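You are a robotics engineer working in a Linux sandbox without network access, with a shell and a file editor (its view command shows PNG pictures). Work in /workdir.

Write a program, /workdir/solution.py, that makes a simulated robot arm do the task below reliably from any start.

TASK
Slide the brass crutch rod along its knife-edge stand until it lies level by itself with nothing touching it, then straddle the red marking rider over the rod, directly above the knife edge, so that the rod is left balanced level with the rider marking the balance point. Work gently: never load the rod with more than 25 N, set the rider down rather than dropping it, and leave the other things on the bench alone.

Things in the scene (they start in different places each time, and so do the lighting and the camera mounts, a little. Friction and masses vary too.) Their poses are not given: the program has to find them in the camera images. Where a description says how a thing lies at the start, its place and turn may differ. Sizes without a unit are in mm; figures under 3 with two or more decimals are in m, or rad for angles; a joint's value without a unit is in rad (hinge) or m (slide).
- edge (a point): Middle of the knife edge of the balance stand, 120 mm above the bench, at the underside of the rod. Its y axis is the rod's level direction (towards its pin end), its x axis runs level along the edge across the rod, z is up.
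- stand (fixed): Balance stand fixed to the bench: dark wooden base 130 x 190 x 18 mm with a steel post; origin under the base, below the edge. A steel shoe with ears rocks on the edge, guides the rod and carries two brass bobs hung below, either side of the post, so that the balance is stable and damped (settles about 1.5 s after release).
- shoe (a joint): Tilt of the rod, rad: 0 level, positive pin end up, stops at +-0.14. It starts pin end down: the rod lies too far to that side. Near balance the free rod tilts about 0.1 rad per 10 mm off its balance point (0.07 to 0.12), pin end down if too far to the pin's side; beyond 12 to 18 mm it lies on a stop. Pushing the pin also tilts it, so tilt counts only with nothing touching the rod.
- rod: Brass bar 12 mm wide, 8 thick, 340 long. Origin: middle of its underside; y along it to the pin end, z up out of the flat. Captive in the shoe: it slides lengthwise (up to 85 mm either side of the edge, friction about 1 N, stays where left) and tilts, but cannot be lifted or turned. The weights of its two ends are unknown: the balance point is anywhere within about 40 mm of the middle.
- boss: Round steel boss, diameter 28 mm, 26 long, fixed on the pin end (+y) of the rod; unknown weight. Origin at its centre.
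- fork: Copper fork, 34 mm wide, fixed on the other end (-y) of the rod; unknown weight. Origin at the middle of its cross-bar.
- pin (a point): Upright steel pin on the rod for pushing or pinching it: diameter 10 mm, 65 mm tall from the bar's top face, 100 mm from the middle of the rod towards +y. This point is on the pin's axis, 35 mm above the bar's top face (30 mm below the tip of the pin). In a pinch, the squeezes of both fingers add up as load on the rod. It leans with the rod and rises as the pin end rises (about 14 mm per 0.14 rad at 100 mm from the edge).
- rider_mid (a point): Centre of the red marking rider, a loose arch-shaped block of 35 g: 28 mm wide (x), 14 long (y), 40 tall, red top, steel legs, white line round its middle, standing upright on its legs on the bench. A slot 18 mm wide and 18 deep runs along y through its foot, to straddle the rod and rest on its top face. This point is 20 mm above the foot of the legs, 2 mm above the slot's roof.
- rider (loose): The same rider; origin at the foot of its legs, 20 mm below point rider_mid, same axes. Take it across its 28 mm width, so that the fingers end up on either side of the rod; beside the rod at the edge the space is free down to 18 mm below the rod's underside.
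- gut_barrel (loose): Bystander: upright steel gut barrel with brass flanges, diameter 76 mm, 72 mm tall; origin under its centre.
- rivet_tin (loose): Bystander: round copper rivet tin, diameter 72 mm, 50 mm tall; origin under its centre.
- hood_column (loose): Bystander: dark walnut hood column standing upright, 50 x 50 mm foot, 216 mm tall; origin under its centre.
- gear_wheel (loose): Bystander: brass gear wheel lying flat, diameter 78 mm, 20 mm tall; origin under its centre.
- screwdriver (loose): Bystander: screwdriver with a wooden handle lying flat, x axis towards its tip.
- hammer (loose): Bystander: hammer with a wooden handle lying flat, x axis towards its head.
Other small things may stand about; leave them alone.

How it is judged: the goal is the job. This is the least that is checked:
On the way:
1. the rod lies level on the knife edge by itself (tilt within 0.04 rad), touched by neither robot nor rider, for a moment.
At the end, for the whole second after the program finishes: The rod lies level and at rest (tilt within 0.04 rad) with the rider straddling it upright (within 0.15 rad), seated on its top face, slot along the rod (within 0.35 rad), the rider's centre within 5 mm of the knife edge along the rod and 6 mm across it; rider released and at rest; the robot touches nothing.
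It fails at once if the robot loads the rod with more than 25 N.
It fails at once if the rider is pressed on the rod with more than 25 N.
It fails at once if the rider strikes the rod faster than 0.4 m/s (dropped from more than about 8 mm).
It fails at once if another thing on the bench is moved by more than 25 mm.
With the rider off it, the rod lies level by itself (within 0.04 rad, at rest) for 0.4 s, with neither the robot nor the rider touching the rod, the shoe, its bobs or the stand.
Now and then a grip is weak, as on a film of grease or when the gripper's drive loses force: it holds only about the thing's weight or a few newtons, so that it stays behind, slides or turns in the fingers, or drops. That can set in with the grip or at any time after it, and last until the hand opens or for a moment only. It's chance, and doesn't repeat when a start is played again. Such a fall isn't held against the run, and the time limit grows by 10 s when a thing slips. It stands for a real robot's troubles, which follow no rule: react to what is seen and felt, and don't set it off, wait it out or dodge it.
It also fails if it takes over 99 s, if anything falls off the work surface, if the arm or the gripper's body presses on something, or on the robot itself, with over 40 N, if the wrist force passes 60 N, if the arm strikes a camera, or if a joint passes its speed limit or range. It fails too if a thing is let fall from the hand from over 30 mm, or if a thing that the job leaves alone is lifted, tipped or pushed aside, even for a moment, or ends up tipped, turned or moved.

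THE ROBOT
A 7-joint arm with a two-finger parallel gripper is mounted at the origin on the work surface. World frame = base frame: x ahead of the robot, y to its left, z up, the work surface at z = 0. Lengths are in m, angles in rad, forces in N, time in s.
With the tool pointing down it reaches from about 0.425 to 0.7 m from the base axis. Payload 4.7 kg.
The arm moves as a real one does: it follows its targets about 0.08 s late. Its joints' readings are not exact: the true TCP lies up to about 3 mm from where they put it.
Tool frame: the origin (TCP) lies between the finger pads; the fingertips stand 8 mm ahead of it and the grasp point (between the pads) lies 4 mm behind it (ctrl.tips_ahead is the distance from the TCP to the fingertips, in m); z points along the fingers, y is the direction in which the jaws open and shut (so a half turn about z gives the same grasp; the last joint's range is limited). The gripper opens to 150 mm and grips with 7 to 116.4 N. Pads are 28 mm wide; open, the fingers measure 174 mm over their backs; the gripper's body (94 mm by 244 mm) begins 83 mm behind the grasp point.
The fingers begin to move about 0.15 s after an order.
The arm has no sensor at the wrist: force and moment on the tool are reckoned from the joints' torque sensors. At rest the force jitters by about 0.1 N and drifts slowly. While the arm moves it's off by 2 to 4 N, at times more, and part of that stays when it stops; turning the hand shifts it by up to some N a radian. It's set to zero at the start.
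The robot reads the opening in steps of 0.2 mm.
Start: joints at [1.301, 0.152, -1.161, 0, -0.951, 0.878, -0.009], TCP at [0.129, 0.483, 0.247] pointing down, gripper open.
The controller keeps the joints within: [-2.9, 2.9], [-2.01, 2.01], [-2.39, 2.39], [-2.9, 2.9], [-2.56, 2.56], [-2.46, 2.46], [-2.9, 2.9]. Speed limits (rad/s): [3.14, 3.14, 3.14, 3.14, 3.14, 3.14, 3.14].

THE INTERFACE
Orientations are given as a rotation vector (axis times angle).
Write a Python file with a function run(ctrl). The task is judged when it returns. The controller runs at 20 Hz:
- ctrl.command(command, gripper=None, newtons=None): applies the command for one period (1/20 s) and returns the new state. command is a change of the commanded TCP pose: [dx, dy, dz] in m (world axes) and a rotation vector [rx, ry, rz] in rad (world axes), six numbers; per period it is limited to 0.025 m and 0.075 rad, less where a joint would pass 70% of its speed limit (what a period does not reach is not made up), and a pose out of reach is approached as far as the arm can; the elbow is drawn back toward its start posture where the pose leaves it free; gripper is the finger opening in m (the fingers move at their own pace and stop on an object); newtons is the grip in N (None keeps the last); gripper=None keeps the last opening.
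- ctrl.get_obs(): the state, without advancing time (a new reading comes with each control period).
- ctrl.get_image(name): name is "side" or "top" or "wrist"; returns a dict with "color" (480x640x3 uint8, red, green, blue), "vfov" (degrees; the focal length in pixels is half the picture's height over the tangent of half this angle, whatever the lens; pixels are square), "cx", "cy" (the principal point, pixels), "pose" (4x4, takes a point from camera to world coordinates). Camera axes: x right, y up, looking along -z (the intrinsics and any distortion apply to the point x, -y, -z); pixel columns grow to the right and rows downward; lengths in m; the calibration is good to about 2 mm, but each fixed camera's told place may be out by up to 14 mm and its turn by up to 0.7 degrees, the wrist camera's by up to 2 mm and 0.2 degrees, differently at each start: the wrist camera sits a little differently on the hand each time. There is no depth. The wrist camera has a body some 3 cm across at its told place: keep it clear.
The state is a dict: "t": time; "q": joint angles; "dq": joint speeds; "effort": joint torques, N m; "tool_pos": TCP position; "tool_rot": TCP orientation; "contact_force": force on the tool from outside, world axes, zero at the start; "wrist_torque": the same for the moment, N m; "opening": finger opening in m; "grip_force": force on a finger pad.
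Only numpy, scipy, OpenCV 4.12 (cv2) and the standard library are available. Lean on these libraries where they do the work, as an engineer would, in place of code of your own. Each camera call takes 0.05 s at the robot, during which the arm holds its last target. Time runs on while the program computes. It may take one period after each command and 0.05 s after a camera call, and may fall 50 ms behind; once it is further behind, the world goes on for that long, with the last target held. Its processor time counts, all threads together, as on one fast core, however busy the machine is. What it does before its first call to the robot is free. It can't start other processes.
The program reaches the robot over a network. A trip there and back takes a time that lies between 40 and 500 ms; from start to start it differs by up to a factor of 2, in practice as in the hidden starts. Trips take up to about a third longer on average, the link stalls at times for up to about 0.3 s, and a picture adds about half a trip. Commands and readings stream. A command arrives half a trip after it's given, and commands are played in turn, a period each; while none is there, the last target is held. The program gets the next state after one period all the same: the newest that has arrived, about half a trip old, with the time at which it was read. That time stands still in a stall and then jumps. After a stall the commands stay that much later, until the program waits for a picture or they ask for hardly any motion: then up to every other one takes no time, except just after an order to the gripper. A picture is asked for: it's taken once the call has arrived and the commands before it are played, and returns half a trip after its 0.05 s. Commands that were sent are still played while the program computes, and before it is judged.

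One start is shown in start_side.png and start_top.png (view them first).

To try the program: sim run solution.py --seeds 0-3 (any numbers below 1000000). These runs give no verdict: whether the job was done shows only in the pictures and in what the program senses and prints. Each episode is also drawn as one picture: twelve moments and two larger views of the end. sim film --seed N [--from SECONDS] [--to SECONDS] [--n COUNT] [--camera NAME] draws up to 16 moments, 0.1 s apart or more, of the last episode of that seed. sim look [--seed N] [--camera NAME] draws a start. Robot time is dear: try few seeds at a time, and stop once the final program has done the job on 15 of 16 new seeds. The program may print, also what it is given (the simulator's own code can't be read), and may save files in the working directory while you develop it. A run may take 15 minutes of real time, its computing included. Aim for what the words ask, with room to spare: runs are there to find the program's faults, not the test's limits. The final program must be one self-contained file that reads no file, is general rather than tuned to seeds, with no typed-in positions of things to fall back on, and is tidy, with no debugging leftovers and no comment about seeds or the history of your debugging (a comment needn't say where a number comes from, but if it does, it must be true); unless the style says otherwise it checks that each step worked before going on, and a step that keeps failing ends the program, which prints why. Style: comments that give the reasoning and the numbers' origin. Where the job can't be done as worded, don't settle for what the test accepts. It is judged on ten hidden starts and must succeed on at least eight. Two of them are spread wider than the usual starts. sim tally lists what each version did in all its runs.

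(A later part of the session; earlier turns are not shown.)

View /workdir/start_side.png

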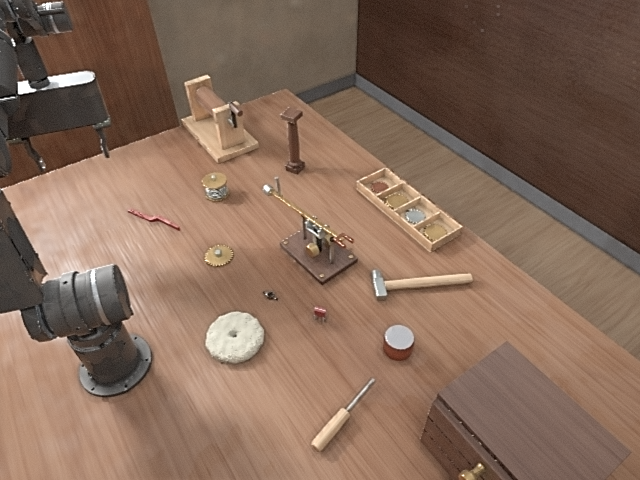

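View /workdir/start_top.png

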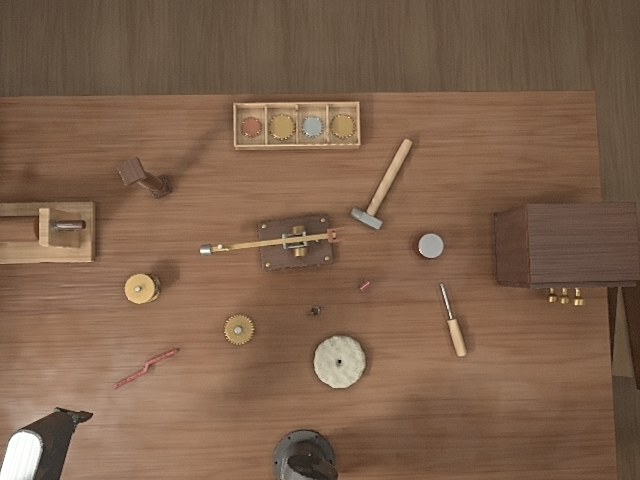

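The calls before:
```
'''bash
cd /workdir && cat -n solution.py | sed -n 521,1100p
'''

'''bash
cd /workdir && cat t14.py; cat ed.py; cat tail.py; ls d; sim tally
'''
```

```text
   521	    for a, b in zip(poses, poses[1:] or poses):
   522	        steps = 2 + int(np.linalg.norm((b - a) * [1, 1, 1, 0.12, 0.12]) / 0.025)
   523	        for pose in np.linspace(a, b, steps)[:None if b is not a else 1]:
   524	            near = cloud[(abs(cloud[:, :2] - pose[:2]).max(1) < 0.17 + 0.35 * abs(pose[4]))
   525	                         & (cloud[:, 2] > pose[2] - 0.05)]
   526	            if len(near):
   527	                local = (near - pose[:3]) @ hand_rotation(*pose[3:]).as_matrix()
   528	                least = min(least, (abs(local - middle) - half).max(2).min())
   529	    return least
   530	
   531	
   532	def stand_cloud(stand, rods):
   533	    """Points on the stand, and on the rod at each of several (slide, tilt)."""
   534	    fixed = [box_points([-0.065, -0.095, BASE_TOP], [0.065, 0.095, BASE_TOP], 0.015),
   535	             box_points([-0.040, -0.030, 0.04], [0.040, 0.030, 0.076], 0.015),      # bobs
   536	             box_points([-0.008, -0.075, 0.03], [0.008, 0.075, 0.10], 0.015),       # post, stops
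   537	             box_points([-0.017, -0.029, 0.09], [0.017, 0.029, 0.13], 0.015)]       # shoe
   538	    rod = np.concatenate([
   539	        box_points([-0.006, -0.15, 0], [0.006, 0.157, ROD_THICK], 0.015),
   540	        box_points([-FORK_HALF, FORK_TIP, -0.002], [FORK_HALF, FORK_BAR[1], 0.01], 0.015),
   541	        box_points([-0.014, 0.157, -0.01], [0.014, 0.183, 0.018], 0.015),           # boss
   542	        box_points([-0.005, 0.095, 0], [0.005, 0.105, ROD_THICK + PIN_HEIGHT], 0.015)])
   543	    return np.concatenate([apply(stand, np.unique(np.concatenate(fixed), axis=0))]
   544	                          + [apply(rod_frame(stand, *state), rod) for state in rods])
   545	
   546	
   547	def things_cloud(heights):
   548	    """Points in the columns of a height map, every 9 mm across and 24 mm up."""
   549	    xy, h = MAP_XY[::3, ::3], heights[::3, ::3]
   550	    return np.concatenate([np.insert(xy[h >= z], 2, z, axis=1) for z in np.arange(1, 10) * 0.024])
   551	
   552	
   553	# ======================================================================== the arm
   554	
   555	GRIP_N = 8.0        # ample for 35 g, and the rider slides in the pads before it can press 25 N
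   556	BUMP_N = 15.0       # well above the force estimate's error in motion, well below the limits
   557	TOUCH_N = 4.0       # joint friction alone shifted the reading by up to 3 N in slow descents
   558	# A move of d metres takes pace * sqrt(d) seconds, which fixes its peak acceleration. In logged
   559	# moves the arm strayed by up to 10 mm when BRISK; at a CREEP it ended within 0.2 mm.
   560	BRISK, STEADY, GENTLE, CREEP = 2.6, 3.8, 5.5, 11.0
   561	
   562	
   563	class Slipped(Exception):
   564	    """The rider is not, or no longer, properly in the fingers."""
   565	
   566	
   567	class Arm:
   568	    """Smooth moves between hand poses.
   569	
   570	    Commands are increments, so the commanded pose is kept by adding them up. Whenever the arm
   571	    is at rest its reading is compared with that, and the next move makes up the difference.
   572	    """
   573	
   574	    def __init__(self, ctrl):
   575	        self.ctrl, self.state = ctrl, ctrl.get_obs()
   576	        x_axis = Rotation.from_rotvec(self.state["tool_rot"]).apply([-1, 0, 0])
   577	        self.pose = np.r_[self.state["tool_pos"], np.arctan2(x_axis[1], x_axis[0]), 0]
   578	        self.error = self.deviation()
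   579	        self.trip = 0.3             # network round trip, measured with each picture
   580	        self.held_width = None      # set while the rider is in the fingers
   581	        self.mount = None           # the wrist camera's frame in the hand's, as of its last picture
   582	
   583	    def hand(self):
   584	        """The hand's frame as last read."""
   585	        return frame(self.state["tool_pos"], Rotation.from_rotvec(self.state["tool_rot"]))
   586	
   587	    def deviation(self):
   588	        spin = Rotation.from_rotvec(self.state["tool_rot"]) * hand_rotation(*self.pose[3:]).inv()
   589	        return np.r_[self.state["tool_pos"] - self.pose[:3], spin.as_rotvec()]
   590	
   591	    def step(self, pose=None, fix=0.0, **gripper):
   592	        """One control period, towards pose and making up the share fix of the known error."""
   593	        pose = self.pose if pose is None else pose
   594	        spin = hand_rotation(*pose[3:]) * hand_rotation(*self.pose[3:]).inv()
   595	        change = np.r_[pose[:3] - self.pose[:3], spin.as_rotvec()] - fix * self.error
   596	        self.pose, self.error = pose, (1 - fix) * self.error
   597	        self.state = self.ctrl.command(change, **gripper)
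   598	        if self.held_width and self.state["opening"] < self.held_width - 0.004:
   599	            self.held_width = None
   600	            raise Slipped("the fingers closed on nothing")
   601	
   602	    def wait(self, seconds):
   603	        for _ in range(int(np.ceil(seconds / PERIOD))):
   604	            self.step()
   605	
   606	    def move(self, *poses, pace=BRISK):
   607	        """Minimum-jerk legs, each begun when the one before is at least nine tenths done; pace
   608	        is one for all or one each. The peak speeds, 1.875 times the mean, are kept under those
   609	        at which the controller drops motion: 0.5 m/s, 1.5 rad/s, and 2.2 rad/s in a joint."""
   610	        path = np.array([self.pose, *poses])
   611	        legs = np.diff(path, axis=0)
   612	        wrists = np.array([apply(hand_frame(pose), [0, 0, -WRIST_TO_TCP]) for pose in path])
   613	        lengths = np.linalg.norm([legs[:, :3], np.diff(wrists, axis=0)], axis=2).max(0)
   614	        last_joint = abs(legs[:, 3] - np.diff(np.arctan2(wrists[:, 1], wrists[:, 0])))
   615	        leaning = 1 + (path[1:, 4] + path[:-1, 4]) ** 2 / 4     # the joints then turn further
   616	        times = np.max([np.full(len(legs), 0.25), np.sqrt(lengths) * pace, lengths / 0.22,
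   617	                        np.maximum(np.linalg.norm(legs[:, 3:], axis=1) / 0.75, last_joint) * leaning], 0)
   618	        starts = np.r_[0, np.cumsum(times - 0.25 * np.minimum(times, np.roll(times, -1)))[:-1]]
   619	        origin, forces = self.pose, {self.state["t"]: self.state["contact_force"]}
   620	        count = int(np.ceil((starts + times).max() / PERIOD))
   621	        for i in range(count):
   622	            u = np.clip(((i + 1) * PERIOD - starts) / times, 0, 1)
   623	            self.step(origin + u ** 3 * (10 - 15 * u + 6 * u * u) @ legs, fix=1 / max(5 - i, 1))
   624	            # A stall of the link jolts the arm for a reading or two, and turning the hand makes
   625	            # the estimate drift. Only a contact both comes quickly and lasts.
   626	            forces[self.state["t"]] = self.state["contact_force"]
   627	            read = list(forces.values())[-14:]
   628	            if len(read) > 5 and np.linalg.norm(np.median(read[-5:], 0) - read[0]) > BUMP_N:
   629	                self.give_way()
   630	                raise Failure("the hand ran into something")
   631	
   632	    def give_way(self):
   633	        """Take back the commands that were still on their way when a contact was read."""
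   634	        back = self.pose + np.r_[self.deviation()[:3], 0, 0]
   635	        for pose in np.linspace(self.pose, back, 2 + int(np.linalg.norm(back - self.pose) / 0.01))[1:]:
   636	            self.step(pose)
   637	
   638	    def rest(self):
   639	        """Wait until the readings show the arm standing still where it was sent."""
   640	        for _ in range(3):
   641	            until, recent = self.state["t"] + self.trip + 0.15, {}
   642	            while self.state["t"] < until + 1.0:
   643	                self.step()
   644	                recent[self.state["t"]] = self.state["tool_pos"]
   645	                if self.state["t"] > until and np.ptp(list(recent.values())[-4:], 0).max() < 0.0004:
   646	                    break
   647	            self.error = self.deviation()
   648	            size = np.linalg.norm(self.error * [1, 1, 1, 0.15, 0.15, 0.15])
   649	            if size < 0.004:
   650	                return
   651	            for left in range(5 + int(size / 0.002), 0, -1):
   652	                self.step(fix=1 / left)
   653	        raise Failure("the arm doesn't reach the pose it is sent to")
   654	
   655	    def look(self, camera="wrist", settle=0.3):
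   656	        """A picture, taken once the commands sent so far are played and the arm has settled."""
   657	        self.wait(settle)
   658	        before = self.state["t"]
   659	        view = View(self.ctrl.get_image(camera))
   660	        self.state = self.ctrl.get_obs()
   661	        self.trip = np.clip((self.state["t"] - before - PERIOD) / 1.5, 0.04, 0.7)
   662	        if camera == "wrist":
   663	            self.mount = np.linalg.inv(self.hand()) @ view.pose
   664	        if settle:
   665	            # So soon after a move, a deviation of a millimetre is mostly friction that will pass.
   666	            deviation = self.deviation()
   667	            self.error = deviation * (1 if np.linalg.norm(deviation[:3]) > 0.002 else 0.4)
   668	        return view
   669	
   670	    def open(self, width):
   671	        self.held_width = None
   672	        self.step(gripper=width, newtons=GRIP_N)
   673	
   674	    def grip(self, width):
   675	        """Close on something of a known width."""
   676	        self.step(gripper=0.0, newtons=GRIP_N)
   677	        until, still = self.state["t"] + 2.5, 0
   678	        while still < 3 and self.state["t"] < until:
   679	            before = self.state
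   680	            self.step()
   681	            if self.state["t"] > before["t"]:
   682	                stopped = abs(self.state["opening"] - before["opening"]) < 0.0003
   683	                still = still + 1 if stopped and self.state["opening"] < width + 0.006 else 0
   684	        if abs(self.state["opening"] - width) > 0.003:
   685	            raise Slipped(f"the fingers stopped {self.state['opening'] * 1000:.1f} mm apart")
   686	        self.held_width = width
   687	
   688	    def grip_is_firm(self):
   689	        return self.state["grip_force"] > GRIP_N / 2
   690	
   691	    def release(self):
   692	        """Open, and wait until the fingers are seen to be clear."""
   693	        self.open(JAWS_OPEN)
   694	        until = self.state["t"] + 2.5
   695	        while self.state["opening"] < JAWS_OPEN - 0.004:
   696	            self.step()
   697	            if self.state["t"] > until:
   698	                raise Failure("the gripper doesn't open")
   699	
   700	    def touch_down(self, lowest):
   701	        """Sink until something pushes back, but not below lowest; True if something did.
   702	        The arm's stiffness is about 8 N/mm, so it may go only 1.2 mm on while the news travels."""
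   703	        speed = min(0.006, 0.0012 / (self.trip + 0.15))
   704	        forces, waiting = [], self.trip + 0.2
   705	        while waiting > 0:
   706	            waiting -= PERIOD * (self.pose[2] <= lowest)
   707	            self.step(self.pose - [0, 0, np.clip(self.pose[2] - lowest, 0, speed * PERIOD), 0, 0])
   708	            forces.append(self.state["contact_force"][2])
   709	            if len(forces) > 4 and min(forces[-2:]) > np.median(forces[-24:-2]) + TOUCH_N:
   710	                self.give_way()
   711	                return True
   712	        return False
   713	
   714	
   715	# ======================================================================== the job
   716	
   717	SAFE_Z = 0.240      # the finger tips then clear the column (216 mm) and the raised pin (213 mm)
   718	CAGE = 0.034        # jaw opening round the pin: 7 mm to spare either side when it leans most
   719	PUSH_Z = EDGE_Z + ROD_THICK + 0.010 + TIPS_AHEAD    # low, so that pushing hardly tilts the rod
   720	PAD_TOP = 0.045     # height over the edge at which a leaning pin is met; fitted to logged pushes
   721	GRIP_Z = 0.028      # TCP over the rider's foot: tips above a tool's handle, pads above its centre
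   722	LEVEL = 0.016       # aimed at: leaves over half of the 0.04 rad allowed for errors of measurement
   723	LEVEL_ENOUGH = 0.026
   724	ON_STOP = 0.133     # a tilt read as more than this may be the stop at 0.14
   725	BALANCED_RODS = [(slide, 0.0) for slide in (-0.045, 0.0, 0.045)]
   726	MARGIN = 0.009      # to the stand: 3 mm for the arm, the rest for the camera and the models
   727	
   728	
   729	def raised(pose, z=SAFE_Z):
   730	    return np.r_[pose[:2], max(z, pose[2]), pose[3:]]
   731	
   732	
   733	def drawn_back(pose, distance=0.075):
   734	    return np.r_[apply(hand_frame(pose), [0, 0, -distance]), pose[3:]]
   735	
   736	
   737	def approach(pose):
   738	    """The way down to a pose: vertically from the safe height, then along the fingers."""
   739	    return [raised(drawn_back(pose))] + [drawn_back(pose)] * bool(pose[4]) + [pose]
   740	
   741	
   742	def carried(rider, grasp, pose):
   743	    """The rider's frame once the hand has taken it at grasp and moved to pose."""
   744	    return hand_frame(pose) @ np.linalg.inv(hand_frame(grasp)) @ rider
   745	
   746	
   747	def gripped_width(rider, grasp):
   748	    """The rider's 28 or 14 mm, whichever lies between the jaws."""
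   749	    return 2 * RIDER_HALF[abs(hand_frame(grasp)[:3, 1] @ rider[:3, :2]).argmax()]
   750	
   751	
   752	class Job:
   753	    def __init__(self, ctrl):
   754	        self.arm = Arm(ctrl)
   755	        self.arm.open(CAGE)
   756	        top, side = self.arm.look("top", 0), self.arm.look("side", 0)
   757	        rough = self.stand = find_stand(top)
   758	        self.slide, self.tilt = 0.07, -TILT_STOP        # only to aim the first look
   759	        self.push_error, self.stand_yaws = 0.0, []
   760	        self.view, self.handled = None, False
   761	        self.measure_rod(slack=0.05)
   762	        # The wrist camera has now placed the stand, which shows how far the top camera is out.
   763	        top.pose[:2, 3] += self.stand[:2, 3] - rough[:2, 3]
   764	        self.heights = height_map(top, self.stand)
   765	        self.places = rider_candidates([top, side])[:3]
   766	        if not self.places:
   767	            raise Failure("no red rider is to be seen on the bench")
   768	        self.heights[np.linalg.norm(MAP_XY - self.places[0], axis=2) < 0.03] = 0
   769	        self.things = things_cloud(self.heights)
   770	
   771	    def say(self, text):
   772	        print(f"[{self.arm.state['t']:5.1f} s] {text}")
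   773	
   774	    def at_stand(self, x, y, z, yaw=0.0, lean=0.0):
   775	        """A hand pose given in the stand's frame (z from the bench)."""
   776	        return np.r_[apply(self.stand, [x, y, 0])[:2], z, wrap(heading(self.stand) + yaw), lean]
   777	
   778	    def in_stand(self, point):
   779	        return apply(np.linalg.inv(self.stand), point)
   780	
   781	    # ---- the rod
< truncated lines 262-335 >
...855	                    gain = np.clip((last[1] - self.tilt) / (self.slide - last[0]), 7, 12)
   856	                goal, last = self.slide + self.tilt / gain, (self.slide, self.tilt)
   857	            elif self.tilt > 0:
   858	                low = max(low, self.slide + 0.012)
   859	                goal = max((low + high) / 2, self.slide + 0.014)
   860	            else:
   861	                high = min(high, self.slide - 0.012)
   862	                goal = min((low + high) / 2, self.slide - 0.014)
   863	            self.push(np.clip(goal, -0.055, 0.06))
   864	        raise Failure("the rod doesn't come to lie level")
   865	
   866	    # ---- finding the rider
   867	
   868	    def look_at(self, place, leans):
   869	        """Look down on a place from the safe height, with the first of several leans at which
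   870	        the rod isn't in the way."""
   871	        target = np.r_[place, RED_CENTRE[2]]
   872	        eye = self.arm.mount[:3, 3] * [1, 1, 0]
   873	        cloud = stand_cloud(self.stand, [(self.slide, self.tilt)])
   874	        cloud = cloud[cloud[:, 2] > 0.05] - target
   875	        options = []
   876	        for lean in leans:
   877	            spin = hand_rotation(heading(self.stand), lean)
   878	            origin, ray = target - spin.apply(eye), spin.apply([0, 0, 1])
   879	            pose = np.r_[origin + ray * (SAFE_Z - origin[2]) / ray[2], heading(self.stand), lean]
   880	            sight = np.linalg.norm(np.cross(cloud, ray), axis=1).min()
   881	            options.append(((reachable(pose), min(sight, 0.03)), pose))
   882	        self.arm.move(max(options, key=lambda option: option[0])[1])
   883	        self.view = self.arm.look()
   884	        return target
   885	
   886	    def find_rider(self):
   887	        """The rider's frame: looked for where it is expected, then with the fixed cameras."""
   888	        attitudes = list(ATTITUDES) if self.handled else ["upright"]
   889	        for search in range(2):
   890	            if search:
   891	                self.measure_rod()      # this also takes the arm out of the fixed cameras' way
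   892	                self.places = rider_candidates([self.arm.look(c, 0) for c in ("top", "side")])[:3]
   893	            for place in self.places:
   894	                for _ in range(2):
   895	                    # The second search looks from another angle, in case glare hid the red.
   896	                    target = self.look_at(place, (-0.2, 0.2, 0.0) if search else (0.0, -0.3, 0.3))
   897	                    rider = fit_rider(self.view, target, self.stand, attitudes)
   898	                    if rider is None:
   899	                        break
   900	                    # From far aside the attitudes look too much alike: look again from above.
   901	                    seen = apply(rider, RED_CENTRE)[:2]
   902	                    if np.linalg.norm(seen - place) < 0.05:
   903	                        self.places = [seen]
   904	                        return rider
   905	                    place = seen
   906	        raise Failure("the rider can't be found")
   907	
   908	    # ---- planning how to take it
   909	
   910	    def grasps(self, rider, leans, axes=(0,)):
   911	        """Reachable hand poses with the jaws closing along those of the rider's axes that are
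   912	        level: 0 is across its 28 mm width, 1 across its 14 mm length."""
   913	        level = [rider[:3, axis] for axis in axes if abs(rider[2, axis]) < 0.5]
   914	        floor = apply(rider, RIDER_CORNERS)[:, 2].min()
   915	        for jaws, flip, lean in product(level, (-np.pi / 2, np.pi / 2), leans):
   916	            point = apply(rider, [0, 0, GRIP_Z])
   917	            tip = TIPS_AHEAD * np.cos(lean) + PAD_HALF * abs(np.sin(lean))
   918	            point[2] = max(point[2], floor + tip + 0.004)
   919	            pose = np.r_[point, wrap(np.arctan2(jaws[1], jaws[0]) + flip), lean]
   920	            if all(map(reachable, approach(pose))):
   921	                yield pose
   922	
   923	    def straight_grasp(self, rider, rods):
   924	        """A vertical grasp of the upright rider that is clear of the stand, or None. Of the two,
   925	        the one with less turning on the way there and on to the rod."""
   926	        cloud = stand_cloud(self.stand, rods)
   927	        poses = [pose for pose in self.grasps(rider, [0.0])
   928	                 if clearance(approach(pose), cloud) > MARGIN
   929	                 and clearance([pose], self.things[self.things[:, 2] > 0.08]) > 0]
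   930	        return min(poses, default=None, key=lambda pose: abs(pose[3] - self.arm.pose[3])
   931	                   + abs(wrap(pose[3] - heading(self.stand) - np.pi / 2, np.pi)))
   932	
   933	    def ranked_grasps(self, rider, leans, cloud):
   934	        """Grasps for shifting the rider on the bench that are clear of the stand, best first:
   935	        roomy, little leaning, across its width. The other things' heights are only bounds, so
   936	        they rank the grasps and don't rule any out."""
   937	        ranked = []
   938	        for pose in self.grasps(rider, leans, axes=(0, 1)):
   939	            room = clearance(approach(pose), cloud)
   940	            if room > MARGIN:
   941	                others = min(clearance(approach(pose)[-2:], self.things, HAND_BOXES[1:]), 0.01)
   942	                ranked.append((min(room, 0.02) + others + 0.2 * gripped_width(rider, pose)
   943	                               - 0.012 * abs(pose[4]) - 0.002 * abs(pose[3] - self.arm.pose[3]), pose))
   944	        return [pose for _, pose in sorted(ranked, key=lambda entry: -entry[0])]
   945	
   946	    def free_spots(self, near):
   947	        """Places on bare bench, comfortably in reach and off the stand's base; nearest first."""
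   948	        room = ndimage.distance_transform_edt(self.heights == 0)[::8, ::8] * CELL
   949	        xy = MAP_XY[::8, ::8]
   950	        local = abs((xy - self.stand[:2, 3]) @ self.stand[:2, :2])
   951	        ok = ((room > 0.05) & (abs(np.linalg.norm(xy, axis=2) - 0.52) < 0.11)
   952	              & ((local[..., 0] > 0.11) | (local[..., 1] > 0.29)))
   953	        cost = np.linalg.norm(xy[ok] - near, axis=1) - np.minimum(room[ok], 0.08)
   954	        return xy[ok][np.argsort(cost)[:40]]
   955	
   956	    def plan_transfer(self, rider, rods):
   957	        """(grasp, set-down pose) that leaves the rider upright on the bench where a vertical
   958	        grasp can reach it with the rod in any of rods, or else a step closer to that.
   959	
   960	        A lying rider is taken with the hand leaning 45 degrees over its head and set down with
   961	        the hand leaning 45 degrees the other way. If that grasp is blocked, it is moved first.
   962	        """
   963	        cloud = stand_cloud(self.stand, [(self.slide, self.tilt)])
   964	        quarter = np.pi / 4
   965	
   966	        def turning(rider):
   967	            poses = self.ranked_grasps(rider, (-quarter, quarter), cloud)
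   968	            return [(pose, -pose[4]) for pose in poses
   969	                    if carried(rider, pose, pose * [1, 1, 1, 1, -1])[2, 2] > rider[2, 2] + 0.5]
   970	
   971	        options = [] if upright(rider) else turning(rider)
   972	        if not options:
   973	            leans = np.arange(-4, 5) * quarter / 3
   974	            options = [(pose, pose[4]) for pose in self.ranked_grasps(rider, leans, cloud)]
   975	        spots = self.free_spots(rider[:2, 3])
   976	        for (grasp, lean), spot, spin in product(options[:3], spots, (0, -0.8, 0.8, -1.6, 1.6)):
   977	            down = np.r_[spot, 0, grasp[3] + spin, lean]
   978	            down[2] = -apply(carried(rider, grasp, down), RIDER_CORNERS)[:, 2].min()
   979	            after, way = carried(rider, grasp, down), [drawn_back(grasp), drawn_back(down)]
   980	            if (all(map(reachable, approach(down))) and clearance([down], cloud) > MARGIN
   981	                    and (self.straight_grasp(after, rods) is not None if upright(after)
   982	                         else turning(after))
   983	                    and clearance([down], self.things, HAND_BOXES[1:]) > 0
   984	                    and clearance(approach(down), cloud) > MARGIN):
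   985	                # Carry it just above the bench's clutter, or over everything if need be.
   986	                boxes = np.r_[HAND_BOXES, LOAD_BOX]
   987	                if clearance(way, cloud, boxes) < MARGIN or clearance(way, self.things, boxes) < 0:
   988	                    way = [way[0], raised(way[0]), raised(way[1]), way[1]]
   989	                return grasp, way, down
   990	        raise Failure("the hand can't get at the rider without hitting the stand")
   991	
   992	    # ---- handling it
   993	
   994	    def pick(self, rider, grasp):
   995	        """Take hold of the rider where it rests; returns a picture of it in the fingers."""
   996	        self.handled = True
   997	        self.arm.open(JAWS_OPEN)
   998	        self.arm.move(approach(grasp)[0])
   999	        if grasp[4]:
  1000	            self.arm.rest()
  1001	        self.arm.move(*approach(grasp)[1:-1], drawn_back(grasp, 0.03), pace=STEADY)
  1002	        self.arm.rest()
  1003	        self.arm.move(grasp, pace=GENTLE)
  1004	        self.arm.wait(0.15)
  1005	        for _ in range(3):
  1006	            self.arm.grip(gripped_width(rider, grasp))
  1007	            view = self.arm.look(settle=0)
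  1008	            if self.arm.grip_is_firm():
  1009	                return view
  1010	            self.say("the grip feels weak: taking hold again")
  1011	            self.arm.release()
  1012	        raise Failure("the gripper doesn't build up its force")
  1013	
  1014	    def let_go(self):
  1015	        """Open the fingers and leave the way they came, slowly until the tips are clear."""
  1016	        self.arm.release()
  1017	        pose = self.arm.pose
  1018	        way = [drawn_back(pose, 0.025)] + approach(pose)[-2::-1]
  1019	        self.arm.move(*way, pace=[GENTLE] + [BRISK] * (len(way) - 1))
  1020	
  1021	    def transfer(self, rider, rods):
  1022	        grasp, way, down = self.plan_transfer(rider, rods)
  1023	        self.say("moving the rider to a free place" if upright(rider) else "righting the rider")
  1024	        self.pick(rider, grasp)
  1025	        self.arm.move(drawn_back(grasp, 0.012), *way, raised(down, down[2] + 0.015),
  1026	                      raised(down, down[2] + 0.004), pace=[GENTLE] + [STEADY] * len(way) + [STEADY, GENTLE])
  1027	        self.arm.touch_down(down[2] - 0.004)
  1028	        self.places = [down[:2]]
  1029	        self.let_go()
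  1030	
  1031	    def mount(self, rider, grasp):
  1032	        """Take the upright rider and set it on the rod above the edge."""
  1033	        # For this picture the arm is quite still, so it gives the camera's mount best; and the
  1034	        # rider stands on its feet, so its depth in the fingers is known.
  1035	        view, depth = self.pick(rider, grasp), GRIP_Z - RIDER_HEIGHT
  1036	        mount = self.arm.mount
  1037	        first = fit_held_rider(view, mount, depth)
  1038	        if first is None:
  1039	            raise Slipped("the rider doesn't show between the fingers")
  1040	
  1041	        # Its legs pass 22 mm above the rod, which leaves room for it to slide in the pads.
  1042	        seat_z = SEAT_Z + GRIP_Z
  1043	        hover = min((self.at_stand(0, 0, seat_z + SLOT_DEPTH + 0.022, yaw)
  1044	                     for yaw in (-np.pi / 2, np.pi / 2)), key=lambda pose: abs(pose[3] - grasp[3]))
  1045	        way = [raised(grasp, hover[2]), hover]
  1046	        cloud = stand_cloud(self.stand, [(self.slide, self.tilt)])
  1047	        if clearance(way, cloud, np.r_[HAND_BOXES, LOAD_BOX]) < MARGIN:
  1048	            way = [raised(grasp, SAFE_Z + 0.02), raised(hover, SAFE_Z + 0.02), hover]
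  1049	        self.arm.move(drawn_back(grasp, 0.012), *way, pace=[GENTLE] + [STEADY] * len(way))
  1050	        view = self.arm.look()
  1051	        held = fit_held_rider(view, mount, depth)
  1052	        if held is None:
  1053	            raise Slipped("the rider no longer shows between the fingers")
  1054	        # A clear shift towards the camera is taken as a slide down the fingers, gravity's way.
  1055	        slid = (first[0] - held[0]) * (depth - mount[2, 3]) / (held[0] - mount[0, 3])
  1056	        slid, held = (slid, first) if slid > 0.002 else (0.0, held)
  1057	
  1058	        # Rider and stand are measured in the same picture, so the camera's errors cancel.
  1059	        stand = fit_stand(view, self.stand, 0.008)
  1060	        stand = self.stand if stand is None else stand
  1061	        across = rod_offset(view, stand, np.sign(self.in_stand(view.pose[:3, 3])[1]))
  1062	        seat = np.r_[apply(stand, [across, 0, 0])[:2], seat_z + slid, hover[3:]]
  1063	        seat[:3] -= hand_rotation(*seat[3:]).apply([*held, 0])
  1064	        self.say(f"rider at {np.round(held * 1000, 1)} mm in the hand, slid {slid * 1000:.1f} mm")
  1065	        self.arm.move(raised(seat, seat[2] + SLOT_DEPTH + 0.004), pace=GENTLE)
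  1066	        self.arm.rest()
  1067	        self.arm.move(raised(seat, seat[2] + 0.004), pace=CREEP)
  1068	        felt = self.arm.touch_down(seat_z - 0.004)
  1069	        self.say(f"set down {(self.arm.pose[2] - seat_z) * 1000:+.1f} mm from the expected height"
  1070	                 + ("" if felt else ", without feeling the rod"))
  1071	        self.places = [seat[:2]]
  1072	        self.let_go()
  1073	
  1074	    def attempt(self, action, *arguments):
  1075	        """Do something with the rider; if it slips, get the hand clear and note where to look."""
  1076	        try:
  1077	            action(*arguments)
  1078	            return True
  1079	        except Slipped as why:
  1080	            self.say(f"slip: {why}")
  1081	            self.places = [self.arm.state["tool_pos"][:2]] + self.places[:1]
  1082	            self.let_go()
  1083	            return False
  1084	
  1085	    def clear_the_way(self):
  1086	        """Balancing brings the fork up to 130 mm further out. If the hand could then not come
  1087	        straight down on the rider, the rider is moved beforehand."""
  1088	        sweep = stand_cloud(self.stand, BALANCED_RODS)
  1089	        if np.linalg.norm(sweep[:, :2] - self.places[0], axis=1).min() > 0.16:
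  1090	            return
  1091	        for _ in range(4):
  1092	            rider = self.find_rider()
  1093	            if upright(rider) and self.straight_grasp(rider, BALANCED_RODS) is not None:
  1094	                return
  1095	            if self.attempt(self.transfer, rider, BALANCED_RODS):
  1096	                return
  1097	        raise Failure("the rider can't be moved out from under the rod")
  1098	
  1099	    def seated_rider(self):
  1100	        """If the rider was last near the edge: see that the rod is still level, and return the
```

```text
exec(open('solution.py').read())
import pickle,glob
np.set_printoptions(precision=0,suppress=True,linewidth=200)
def variants(view,stand,slide,tilt):
    def world(x,y,z,t):
        x,y,z,t=np.broadcast_arrays(x,y,z,t)
        return apply(stand,np.stack([x,y*np.cos(t)-z*np.sin(t),EDGE_Z+y*np.sin(t)+z*np.cos(t)],-1))
    near=np.sign(apply(np.linalg.inv(stand),view.pose[:3,3])[0])
    ys=slide+np.r_[np.arange(-.147,.087,.001),np.arange(.112,.152,.001)]
    ys2=ys[abs(ys)>.032]
    xs=near*np.arange(-.009,.0125,.0004)[:,None]
    T=tilt+np.arange(-.02,.0201,.001);S=np.zeros((6,len(T)))
    for i,t in enumerate(T):
        P=world(xs,ys2,.008,t);g=view.sample(view.grey,P);r=view.sample(view.red,P)
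        dg=g[2:]-g[:-2];dr=r[2:]-r[:-2]
        sg=dg/(abs(dg)+.15);sr=dr/(abs(dr)+.15)
        S[0,i]=(sg.mean(1)**2).sum();S[1,i]=(abs(sg).mean(1)**2).sum();S[2,i]=(sr.mean(1)**2).sum()
        S[3,i]=S[0,i]+S[1,i];S[4,i]=S[0,i]+S[1,i]+4*S[2,i]
        d2=g[4:]+g[:-4]-2*g[2:-2];S[5,i]=((d2/(abs(d2)+.15)).mean(1)**2).sum()
    return np.r_[tilt,T[S.argmax(1)]]
F=[];D=[]
for f in sorted(glob.glob('d/[0-9]*.pkl')):
    log,sh=pickle.load(open(f,'rb'));st=find_stand(View(sh[0][1]));V=[]
    for n,im,o in sh[2:]:
        z=Rotation.from_rotvec(o['tool_rot']).apply([0,0,1])
        if n!='wrist' or not .9<-z[2]<.99 or o['tool_pos'][2]<.2:continue
        v=View(im);s=fit_stand(v,st,.04)
        if s is not None and apply(np.linalg.inv(s),o['tool_pos'])[1]>0:V.append((v,s))
    yaw=np.median([heading(s) for v,s in V]);prev=None
    for v,s in V:
        s=frame(s[:3,3],turn('z',yaw));r=fit_rod(v,s);e=variants(v,s,*r)*1e3
        if r[0]>.05:F.append(e)
        if prev is not None and abs(prev[0]-r[0])<.0016 and abs(prev[1][0]-e[0])<13:D.append(e-prev[1])
        prev=(r[0],e)
np.set_printoptions(precision=1);F=np.array(F);print(F);print(F.mean(0),F.std(0));D=np.array(D);print(len(D),np.sqrt((D**2).mean(0)),abs(D).max(0))
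def edit(pairs):
    s=open('solution.py').read()
    for a,b in pairs:
        assert s.count(a)==1,(s.count(a),a)
        s=s.replace(a,b)
    open('solution.py','w').write(s)
    open('dev.py','w').write(s+open('tail.py').read())


_run = run
def run(ctrl):
    import pickle, traceback
    class P:
        def __init__(s): s.log=[]; s.shots=[]; s.cmd=np.zeros(6)
        def get_obs(s): return ctrl.get_obs()
        def command(s,c,**k):
            o=ctrl.command(c,**k); s.cmd=s.cmd+c; s.log.append((s.cmd,o)); return o
        def get_image(s,n):
            im=ctrl.get_image(n); s.shots.append((n,im,ctrl.get_obs())); return im
    p=P()
    try: _run(p)
    except Exception: print(traceback.format_exc())
    finally:
        tag='%04d'%(abs(p.shots[0][1]['pose'][0,3])*1e6%1e4)
        print('tag',tag,'min grip',min([o['grip_force'] for _,o in p.log if abs(o['opening']-.028)<.0003 and o['grip_force']>0] or [0]))
        pickle.dump((p.log,p.shots),open(f'd/{tag}.pkl','wb'))
0560.pkl
3504.pkl
3826.pkl
3990.pkl
4750.pkl
4940.pkl
5440.pkl
5491.pkl
5621.pkl
5934.pkl
6425.pkl
6967.pkl
8821.pkl
probe.pkl
versions 1-2: 2 runs
version 3, dev.py: 1 runs, on seeds 2; peak wrist force 61 N, highest fall 0 mm, largest shift of a thing to be left alone 0 mm
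version 4, dev.py: 1 runs, on seeds 2; peak wrist force 19 N, highest fall 0 mm, largest shift of a thing to be left alone 0 mm
version 5, dev.py: 1 runs, on seeds 2; peak wrist force 16 N, highest fall 0 mm, largest shift of a thing to be left alone 0 mm
version 6, exp.py: 1 runs, on seeds 3; peak wrist force 5 N, highest fall 0 mm, largest shift of a thing to be left alone 0 mm
version 7, dev.py: 3 runs, on seeds 0-1,6; peak wrist force 10 N, highest fall 0 mm, largest shift of a thing to be left alone 0 mm
version 8, dev.py: 3 runs, on seeds 0-1,3; peak wrist force 11 N, highest fall 0 mm, largest shift of a thing to be left alone 0 mm
version 9, f.py: 1 runs, on seeds 13; peak wrist force 6 N, highest fall 6 mm, largest shift of a thing to be left alone 0 mm
version 10, f.py: 1 runs, on seeds 14; peak wrist force 9 N, highest fall 10 mm, largest shift of a thing to be left alone 0 mm
version 11, f.py: 1 runs, on seeds 17; peak wrist force 7 N, highest fall 86 mm, largest shift of a thing to be left alone 0 mm
version 12, f.py: 1 runs, on seeds 14; peak wrist force 10 N, highest fall 2 mm, largest shift of a thing to be left alone 0 mm
version 13, dev.py: 3 runs, on seeds 37,50,59; peak wrist force 9 N, highest fall 0 mm, largest shift of a thing to be left alone 0 mm
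version 14, dev.py: 3 runs, on seeds 16,31,41; peak wrist force 9 N, highest fall 0 mm, largest shift of a thing to be left alone 0 mm
The program as it stands hasn't run.
```

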